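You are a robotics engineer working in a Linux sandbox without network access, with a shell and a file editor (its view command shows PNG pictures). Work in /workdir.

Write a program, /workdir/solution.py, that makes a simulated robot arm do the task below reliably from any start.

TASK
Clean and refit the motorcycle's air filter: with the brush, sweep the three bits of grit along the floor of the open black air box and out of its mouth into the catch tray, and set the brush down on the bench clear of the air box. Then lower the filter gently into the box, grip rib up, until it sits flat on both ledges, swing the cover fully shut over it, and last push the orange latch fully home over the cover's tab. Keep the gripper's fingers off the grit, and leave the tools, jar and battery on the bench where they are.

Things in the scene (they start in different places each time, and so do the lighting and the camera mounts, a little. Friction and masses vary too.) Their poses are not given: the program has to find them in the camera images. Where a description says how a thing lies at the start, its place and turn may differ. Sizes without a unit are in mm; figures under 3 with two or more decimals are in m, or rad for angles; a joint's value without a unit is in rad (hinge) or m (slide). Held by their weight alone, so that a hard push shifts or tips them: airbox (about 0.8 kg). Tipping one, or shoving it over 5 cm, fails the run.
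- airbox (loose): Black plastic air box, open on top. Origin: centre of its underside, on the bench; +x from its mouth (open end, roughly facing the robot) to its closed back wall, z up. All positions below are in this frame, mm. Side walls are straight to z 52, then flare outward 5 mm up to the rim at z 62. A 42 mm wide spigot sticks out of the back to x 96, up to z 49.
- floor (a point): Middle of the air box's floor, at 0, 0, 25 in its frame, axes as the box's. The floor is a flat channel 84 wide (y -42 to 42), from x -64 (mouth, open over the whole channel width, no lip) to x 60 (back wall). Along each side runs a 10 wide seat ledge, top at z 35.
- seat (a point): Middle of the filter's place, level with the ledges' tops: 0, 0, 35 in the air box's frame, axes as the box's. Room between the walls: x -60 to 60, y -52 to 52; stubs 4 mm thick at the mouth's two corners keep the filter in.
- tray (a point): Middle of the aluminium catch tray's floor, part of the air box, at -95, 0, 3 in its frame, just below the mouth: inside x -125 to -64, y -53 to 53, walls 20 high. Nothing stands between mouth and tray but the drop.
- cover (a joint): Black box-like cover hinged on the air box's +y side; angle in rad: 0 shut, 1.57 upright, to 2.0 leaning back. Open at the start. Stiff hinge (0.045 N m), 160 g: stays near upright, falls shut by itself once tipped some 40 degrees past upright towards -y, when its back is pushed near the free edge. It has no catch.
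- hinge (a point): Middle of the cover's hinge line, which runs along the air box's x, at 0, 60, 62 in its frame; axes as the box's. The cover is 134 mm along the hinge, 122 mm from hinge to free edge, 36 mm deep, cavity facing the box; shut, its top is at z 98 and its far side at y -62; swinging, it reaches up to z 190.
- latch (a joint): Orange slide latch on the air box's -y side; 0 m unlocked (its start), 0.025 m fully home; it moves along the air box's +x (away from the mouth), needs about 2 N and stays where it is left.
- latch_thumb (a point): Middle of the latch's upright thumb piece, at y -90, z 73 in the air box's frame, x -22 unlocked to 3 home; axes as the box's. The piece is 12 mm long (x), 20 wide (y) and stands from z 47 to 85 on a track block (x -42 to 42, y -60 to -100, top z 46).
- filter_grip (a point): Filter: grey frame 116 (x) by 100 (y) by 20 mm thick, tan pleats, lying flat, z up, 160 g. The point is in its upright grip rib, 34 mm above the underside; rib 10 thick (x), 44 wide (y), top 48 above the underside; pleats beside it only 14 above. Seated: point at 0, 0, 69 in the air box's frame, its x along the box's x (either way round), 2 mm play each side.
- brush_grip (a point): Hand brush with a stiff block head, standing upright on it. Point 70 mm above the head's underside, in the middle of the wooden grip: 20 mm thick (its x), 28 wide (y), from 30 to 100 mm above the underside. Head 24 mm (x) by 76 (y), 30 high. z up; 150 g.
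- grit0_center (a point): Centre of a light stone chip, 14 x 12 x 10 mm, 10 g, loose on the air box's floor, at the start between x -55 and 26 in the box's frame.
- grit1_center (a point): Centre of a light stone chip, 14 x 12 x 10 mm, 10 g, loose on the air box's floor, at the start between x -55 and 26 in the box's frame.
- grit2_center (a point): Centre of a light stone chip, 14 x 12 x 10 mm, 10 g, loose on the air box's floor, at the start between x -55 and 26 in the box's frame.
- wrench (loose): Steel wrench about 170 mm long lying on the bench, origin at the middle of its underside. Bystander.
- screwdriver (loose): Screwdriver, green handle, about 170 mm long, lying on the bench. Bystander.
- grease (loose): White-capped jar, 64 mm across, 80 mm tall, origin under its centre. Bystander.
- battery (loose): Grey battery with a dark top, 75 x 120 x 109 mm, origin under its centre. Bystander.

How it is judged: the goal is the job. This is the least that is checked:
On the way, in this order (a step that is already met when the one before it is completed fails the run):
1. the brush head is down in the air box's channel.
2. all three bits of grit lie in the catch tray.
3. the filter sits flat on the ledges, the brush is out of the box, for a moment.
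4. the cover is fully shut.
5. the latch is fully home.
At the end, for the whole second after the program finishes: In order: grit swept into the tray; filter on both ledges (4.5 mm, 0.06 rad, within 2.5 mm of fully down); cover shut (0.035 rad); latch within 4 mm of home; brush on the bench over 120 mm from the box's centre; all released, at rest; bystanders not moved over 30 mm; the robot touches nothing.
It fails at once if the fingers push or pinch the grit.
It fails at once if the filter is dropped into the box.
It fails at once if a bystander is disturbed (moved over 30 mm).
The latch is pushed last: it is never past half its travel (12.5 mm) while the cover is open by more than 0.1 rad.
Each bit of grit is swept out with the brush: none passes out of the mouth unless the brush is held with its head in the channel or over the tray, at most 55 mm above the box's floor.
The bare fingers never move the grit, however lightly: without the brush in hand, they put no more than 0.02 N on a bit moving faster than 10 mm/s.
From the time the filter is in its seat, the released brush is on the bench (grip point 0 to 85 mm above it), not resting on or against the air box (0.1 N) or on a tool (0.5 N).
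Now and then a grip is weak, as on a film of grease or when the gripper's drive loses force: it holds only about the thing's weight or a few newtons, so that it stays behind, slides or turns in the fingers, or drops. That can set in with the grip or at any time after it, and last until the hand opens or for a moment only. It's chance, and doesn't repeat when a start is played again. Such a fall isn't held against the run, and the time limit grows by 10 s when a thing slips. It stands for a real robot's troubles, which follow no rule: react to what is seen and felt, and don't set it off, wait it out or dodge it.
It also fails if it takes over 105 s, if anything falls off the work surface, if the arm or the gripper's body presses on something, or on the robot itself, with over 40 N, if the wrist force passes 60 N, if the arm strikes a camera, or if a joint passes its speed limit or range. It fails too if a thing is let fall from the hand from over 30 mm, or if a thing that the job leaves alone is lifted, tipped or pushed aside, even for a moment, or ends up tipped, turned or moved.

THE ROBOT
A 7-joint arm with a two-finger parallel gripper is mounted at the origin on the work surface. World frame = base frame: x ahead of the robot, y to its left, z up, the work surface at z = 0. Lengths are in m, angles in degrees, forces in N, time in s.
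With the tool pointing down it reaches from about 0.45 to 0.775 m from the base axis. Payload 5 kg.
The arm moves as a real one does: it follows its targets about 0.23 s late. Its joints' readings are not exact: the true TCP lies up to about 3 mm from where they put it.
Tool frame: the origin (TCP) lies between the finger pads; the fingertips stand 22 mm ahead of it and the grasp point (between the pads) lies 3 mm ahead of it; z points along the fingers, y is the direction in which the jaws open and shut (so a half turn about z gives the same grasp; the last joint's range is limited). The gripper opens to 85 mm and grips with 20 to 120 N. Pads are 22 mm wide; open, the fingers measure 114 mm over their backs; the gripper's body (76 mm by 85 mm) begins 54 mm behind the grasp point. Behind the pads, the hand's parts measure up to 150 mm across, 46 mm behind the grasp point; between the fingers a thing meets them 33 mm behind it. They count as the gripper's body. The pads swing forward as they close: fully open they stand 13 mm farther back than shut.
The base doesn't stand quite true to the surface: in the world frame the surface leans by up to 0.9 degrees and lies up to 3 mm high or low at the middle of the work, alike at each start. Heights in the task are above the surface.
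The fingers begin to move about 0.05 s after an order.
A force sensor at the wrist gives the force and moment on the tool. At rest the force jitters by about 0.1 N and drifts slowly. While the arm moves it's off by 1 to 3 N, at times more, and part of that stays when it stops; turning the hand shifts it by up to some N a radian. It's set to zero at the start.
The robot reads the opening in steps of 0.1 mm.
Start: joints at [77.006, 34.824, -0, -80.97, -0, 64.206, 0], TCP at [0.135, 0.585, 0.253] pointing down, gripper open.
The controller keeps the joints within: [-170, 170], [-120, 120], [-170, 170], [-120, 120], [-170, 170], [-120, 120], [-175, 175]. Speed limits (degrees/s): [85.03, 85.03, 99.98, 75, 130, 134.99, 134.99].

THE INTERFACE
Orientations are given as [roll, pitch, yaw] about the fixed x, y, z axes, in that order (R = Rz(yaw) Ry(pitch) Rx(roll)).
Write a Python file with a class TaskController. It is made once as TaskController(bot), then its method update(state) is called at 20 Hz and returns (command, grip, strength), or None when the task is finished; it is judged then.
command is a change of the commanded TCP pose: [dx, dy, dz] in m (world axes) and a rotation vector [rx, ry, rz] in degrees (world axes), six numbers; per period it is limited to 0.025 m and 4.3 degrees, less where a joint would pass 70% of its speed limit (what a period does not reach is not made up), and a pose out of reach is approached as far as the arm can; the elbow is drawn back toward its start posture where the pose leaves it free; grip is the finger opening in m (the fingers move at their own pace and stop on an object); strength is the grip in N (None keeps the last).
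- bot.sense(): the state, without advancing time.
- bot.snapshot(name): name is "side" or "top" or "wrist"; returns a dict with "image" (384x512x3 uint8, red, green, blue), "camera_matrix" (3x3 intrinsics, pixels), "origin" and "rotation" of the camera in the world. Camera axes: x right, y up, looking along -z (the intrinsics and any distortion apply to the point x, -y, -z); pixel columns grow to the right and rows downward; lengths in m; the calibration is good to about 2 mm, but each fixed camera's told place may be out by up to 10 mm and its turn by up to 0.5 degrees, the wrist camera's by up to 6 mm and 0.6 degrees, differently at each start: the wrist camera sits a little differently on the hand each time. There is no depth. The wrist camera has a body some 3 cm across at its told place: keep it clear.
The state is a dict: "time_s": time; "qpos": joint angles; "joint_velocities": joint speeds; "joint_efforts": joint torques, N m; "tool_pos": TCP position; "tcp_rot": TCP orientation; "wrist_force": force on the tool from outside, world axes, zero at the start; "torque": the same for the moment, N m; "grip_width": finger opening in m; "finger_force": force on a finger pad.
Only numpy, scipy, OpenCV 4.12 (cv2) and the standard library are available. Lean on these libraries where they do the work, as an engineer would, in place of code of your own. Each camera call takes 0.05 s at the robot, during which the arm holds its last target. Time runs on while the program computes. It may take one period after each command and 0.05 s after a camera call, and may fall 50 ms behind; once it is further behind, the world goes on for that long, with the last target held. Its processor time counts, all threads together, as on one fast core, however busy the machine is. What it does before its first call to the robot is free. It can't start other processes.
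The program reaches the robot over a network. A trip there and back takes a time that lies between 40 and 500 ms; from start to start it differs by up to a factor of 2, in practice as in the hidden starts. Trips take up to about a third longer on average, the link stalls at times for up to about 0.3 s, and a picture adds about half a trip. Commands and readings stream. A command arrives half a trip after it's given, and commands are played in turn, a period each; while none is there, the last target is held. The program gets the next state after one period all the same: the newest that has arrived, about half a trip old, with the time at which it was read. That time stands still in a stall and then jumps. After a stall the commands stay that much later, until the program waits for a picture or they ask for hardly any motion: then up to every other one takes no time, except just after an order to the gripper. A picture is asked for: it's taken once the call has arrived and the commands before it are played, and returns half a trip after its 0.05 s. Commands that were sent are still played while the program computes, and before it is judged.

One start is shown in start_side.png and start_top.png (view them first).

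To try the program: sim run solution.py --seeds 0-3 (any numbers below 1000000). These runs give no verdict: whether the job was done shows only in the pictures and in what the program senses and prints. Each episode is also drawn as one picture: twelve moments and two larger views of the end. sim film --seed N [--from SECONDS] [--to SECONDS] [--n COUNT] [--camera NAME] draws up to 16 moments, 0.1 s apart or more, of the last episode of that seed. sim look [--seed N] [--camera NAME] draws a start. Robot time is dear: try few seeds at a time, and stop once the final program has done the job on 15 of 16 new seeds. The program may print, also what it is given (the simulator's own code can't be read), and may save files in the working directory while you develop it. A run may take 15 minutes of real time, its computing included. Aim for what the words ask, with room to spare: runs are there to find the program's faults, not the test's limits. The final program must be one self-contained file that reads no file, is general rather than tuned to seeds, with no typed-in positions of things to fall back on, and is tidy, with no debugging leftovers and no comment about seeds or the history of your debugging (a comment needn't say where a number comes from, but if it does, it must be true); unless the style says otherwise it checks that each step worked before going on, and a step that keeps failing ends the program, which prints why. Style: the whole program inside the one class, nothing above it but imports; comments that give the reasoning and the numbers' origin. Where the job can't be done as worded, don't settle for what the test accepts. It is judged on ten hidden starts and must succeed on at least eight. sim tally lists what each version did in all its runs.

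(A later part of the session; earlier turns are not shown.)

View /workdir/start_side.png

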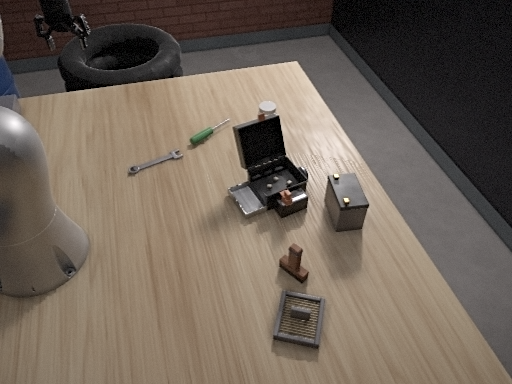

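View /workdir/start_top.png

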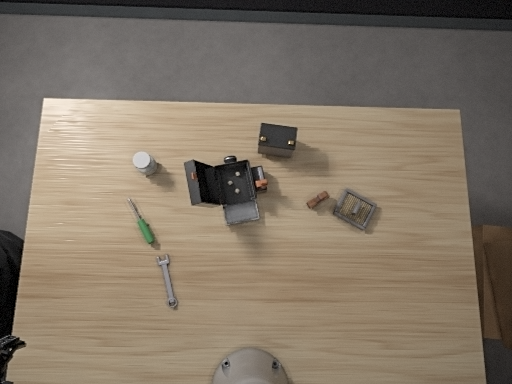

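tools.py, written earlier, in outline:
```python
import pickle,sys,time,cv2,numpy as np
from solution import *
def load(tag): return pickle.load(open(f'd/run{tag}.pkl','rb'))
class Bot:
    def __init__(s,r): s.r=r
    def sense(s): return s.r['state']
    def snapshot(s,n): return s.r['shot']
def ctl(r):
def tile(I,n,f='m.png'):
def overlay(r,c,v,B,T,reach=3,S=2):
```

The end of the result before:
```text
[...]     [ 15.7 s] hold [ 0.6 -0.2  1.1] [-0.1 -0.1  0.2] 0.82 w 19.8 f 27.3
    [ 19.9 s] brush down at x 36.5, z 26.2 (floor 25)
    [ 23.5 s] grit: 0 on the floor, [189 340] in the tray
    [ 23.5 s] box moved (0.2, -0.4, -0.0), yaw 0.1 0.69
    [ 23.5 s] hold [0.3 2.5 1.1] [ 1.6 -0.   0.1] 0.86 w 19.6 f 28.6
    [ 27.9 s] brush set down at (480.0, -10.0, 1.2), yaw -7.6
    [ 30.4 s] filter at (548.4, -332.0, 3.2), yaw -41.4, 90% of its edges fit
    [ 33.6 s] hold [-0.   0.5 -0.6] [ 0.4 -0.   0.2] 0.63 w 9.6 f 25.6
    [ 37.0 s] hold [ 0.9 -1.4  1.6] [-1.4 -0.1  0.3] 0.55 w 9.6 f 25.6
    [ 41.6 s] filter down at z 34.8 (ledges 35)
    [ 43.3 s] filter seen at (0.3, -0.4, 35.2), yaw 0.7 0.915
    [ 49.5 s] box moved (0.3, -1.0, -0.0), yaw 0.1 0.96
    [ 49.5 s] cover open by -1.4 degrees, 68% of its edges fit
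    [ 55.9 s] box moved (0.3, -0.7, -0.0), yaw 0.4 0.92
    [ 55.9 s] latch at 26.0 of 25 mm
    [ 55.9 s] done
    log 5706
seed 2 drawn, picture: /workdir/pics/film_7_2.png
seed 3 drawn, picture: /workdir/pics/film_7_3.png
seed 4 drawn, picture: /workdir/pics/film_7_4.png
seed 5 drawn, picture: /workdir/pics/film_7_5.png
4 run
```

```bash
cd /workdir; python3 tools.py 2576
```

View /workdir/m.png

View /workdir/p.png

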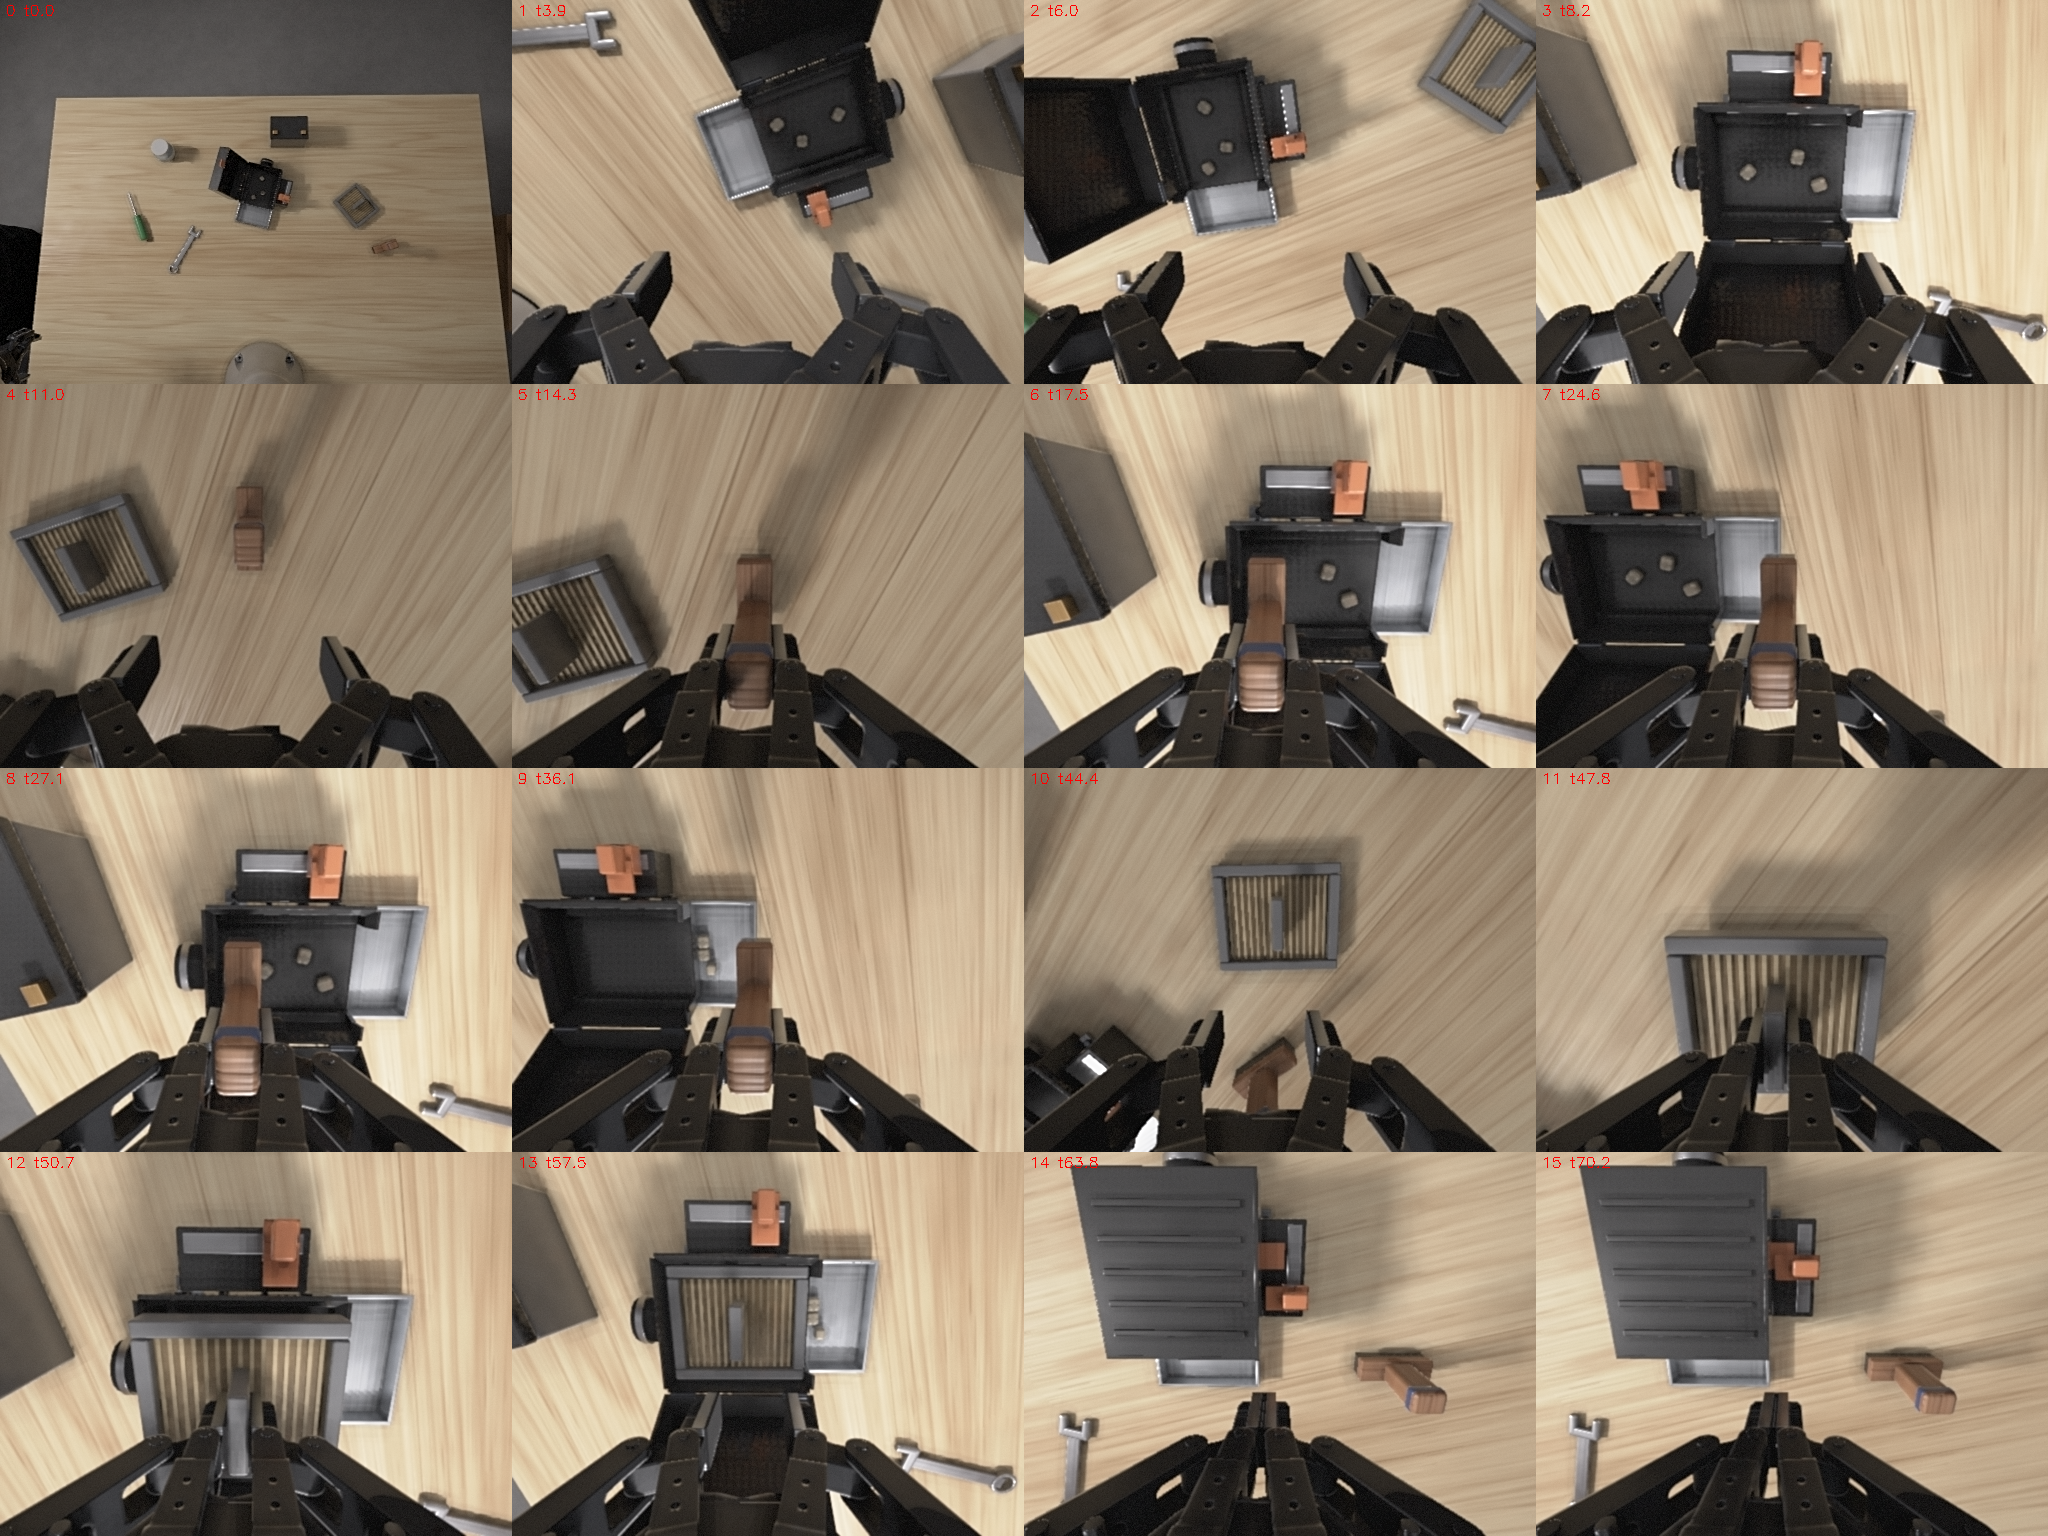

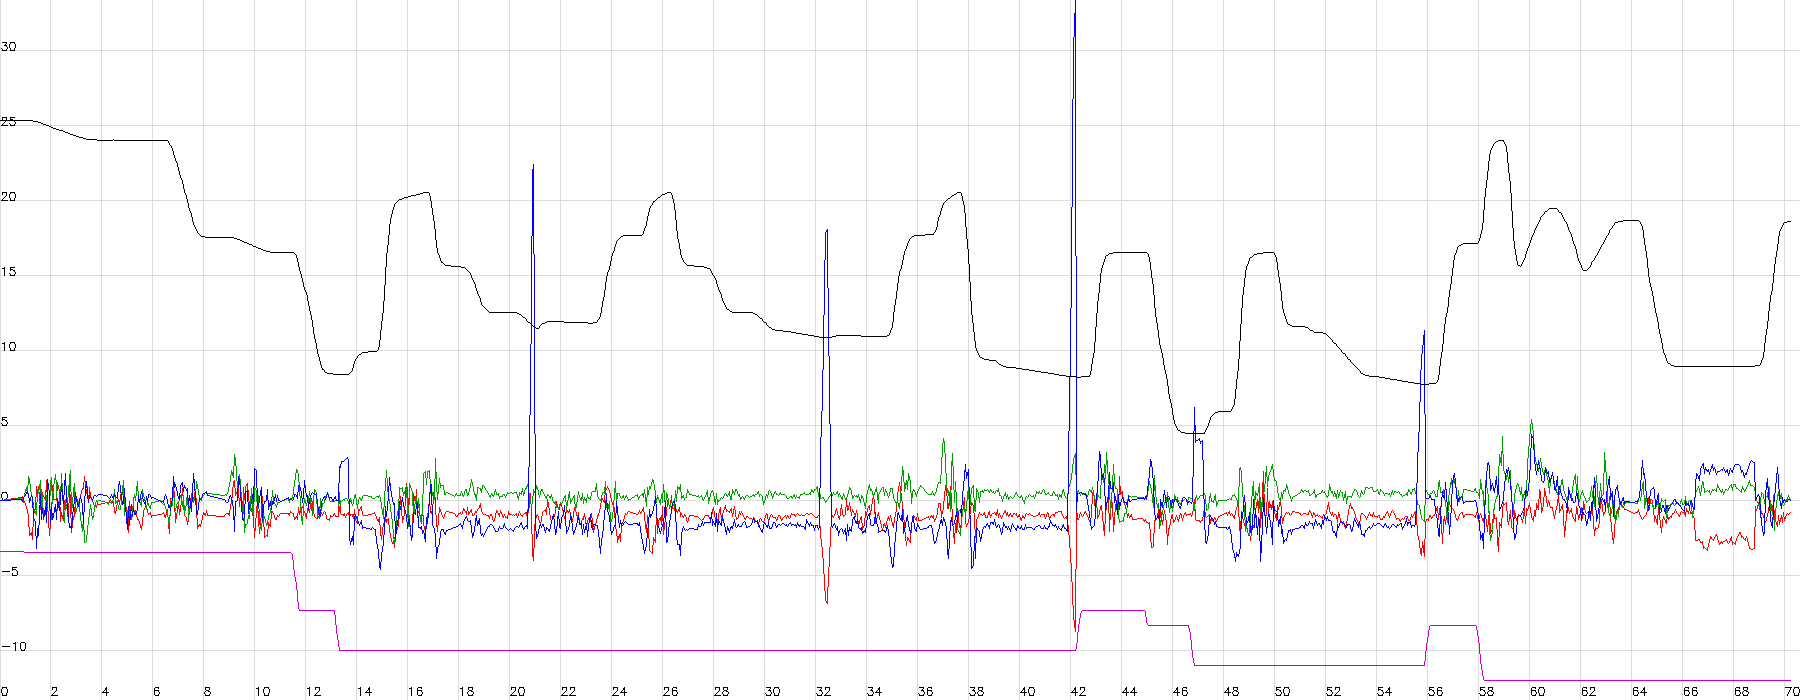

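```bash
cd /workdir; cat > t3.py <<'E'
from tools import *
I=[]
for tag,ids in (('2576',(1,2,3,7,9)),('2609',(3,7)),('3415',(3,7)),('5706',(3,7)),('9967',(10,))):
    S,log=load(tag)
    for i in ids:
        r=dict(S[i],mount=S[7]['mount'],box=S[7]['box']); c,v=ctl(r); print(tag,i,np.array(c.find_grit(v)).tolist())
        v.looks=r['shot']['image'][...,::-1].astype(np.float32)
        im=c.plan_view(v,c.box,np.arange(-70,70,.28),np.arange(50,-50,-.28),34); im=(255*(im.clip(0)/255)**.6).astype(np.uint8)
        for x in (26,36,60): cv2.line(im,(int((x+70)/.28),0),(int((x+70)/.28),400),(0,255,0))
        I.append(im)
tile(I,4)
S,log=load('2576')
for st,T,o in log:
    if 20.7<st['time_s']<22: print(st['time_s'],(np.linalg.inv(S[7]['box'])@c.pose(st['tool_pos']*1000,st['tcp_rot'])@S[7]['in_hand'])[:3,3],st['wrist_force'],st['grip_width'])
E
python3 t3.py
```

View /workdir/m.png

```text
2576 1 [[-16.404255319148938, -11.879432624113477], [30.822695035460995, 3.801418439716315], [-37.95454545454545, 15.352272727272727]]
2576 2 [[-15.984496124031011, -11.217054263565892], [30.599999999999994, 3.543999999999997], [-37.275, 15.743749999999999]]
2576 3 [[-16.46496815286624, -11.439490445859871], [30.17763157894737, 4.026315789473685], [-37.90173410404624, 15.508670520231213]]
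2576 7 [[-16.024844720496894, -11.757763975155278], [18.401197604790426, 2.562874251497007], [-60.142857142857146, 10.357142857142854], [-37.98809523809524, 14.964285714285715]]
2576 9 []
2609 3 [[-37.99242424242424, -6.560606060606062], [-11.125, 3.963235294117645], [26.102040816326536, 18.57142857142857]]
2609 7 []
3415 3 [[-12.561403508771932, -23.76608187134503], [-44.36231884057971, -3.0579710144927503], [11.023076923076928, 7.03846153846154]]
3415 7 []
5706 3 [[-44.08235294117647, -5.911764705882355], [-18.466292134831463, 33.58426966292134], [11.53383458646617, 32.03007518796993]]
5706 7 []
9967 10 []
20.75 [47.46 -0.02 34.58] [-0.83  0.73  0.42] 0.01976
20.8 [47.72  0.02 33.86] [ 0.46 -0.07  7.41] 0.01976
20.8417 [48.    0.06 33.34] [-1.   -0.46 13.4 ] 0.01976
20.9 [48.07  0.08 32.63] [-3.47 -0.2  21.78] 0.01976
20.9417 [48.1   0.13 32.13] [-4.    0.68 22.36] 0.01976
21.0 [47.96  0.15 31.13] [-0.76  0.43 -1.54] 0.01976
21.05 [47.55  0.01 30.24] [-1.14  0.95 -2.56] 0.01976
21.0917 [47.37 -0.04 30.38] [-1.    0.83 -2.45] 0.01976
21.15 [47.42 -0.03 31.34] [-1.4   0.17 -1.75] 0.01976
21.2 [47.46 -0.02 32.23] [-1.6   0.51 -1.62] 0.01976
21.25 [47.48 -0.02 33.  ] [-1.38  0.7  -1.84] 0.01976
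21.2917 [47.47 -0.02 33.57] [-0.8   0.72 -1.66] 0.01976
21.3417 [47.35 -0.02 34.1 ] [-0.76  0.43 -1.66] 0.01976
21.4 [46.89  0.   34.54] [-0.61  0.23 -2.15] 0.01976
21.45 [45.91  0.01 34.75] [-0.96  0.09 -1.8 ] 0.01976
21.5 [44.6  -0.01 34.94] [ 0.04  0.35 -1.9 ] 0.01976
21.5417 [43.12 -0.02 35.04] [-0.68  0.26 -2.12] 0.01976
21.6 [40.6  -0.02 35.13] [-1.24  0.11 -1.73] 0.01976
21.65 [38.16 -0.01 35.18] [-1.37  0.34 -1.46] 0.01976
21.7 [35.55 -0.   35.22] [-1.23 -0.15 -0.95] 0.01976
21.75 [32.82  0.   35.24] [-1.11 -0.22 -1.55] 0.01976
21.8 [30.02  0.01 35.26] [-0.77 -0.13 -2.3 ] 0.01976
21.8417 [27.63  0.01 35.27] [-0.09 -0.53 -2.1 ] 0.01976
21.9 [24.26  0.01 35.28] [-0.61 -0.57 -0.8 ] 0.01976
21.95 [21.34  0.01 35.28] [-0.66 -0.45 -1.74] 0.01976
```

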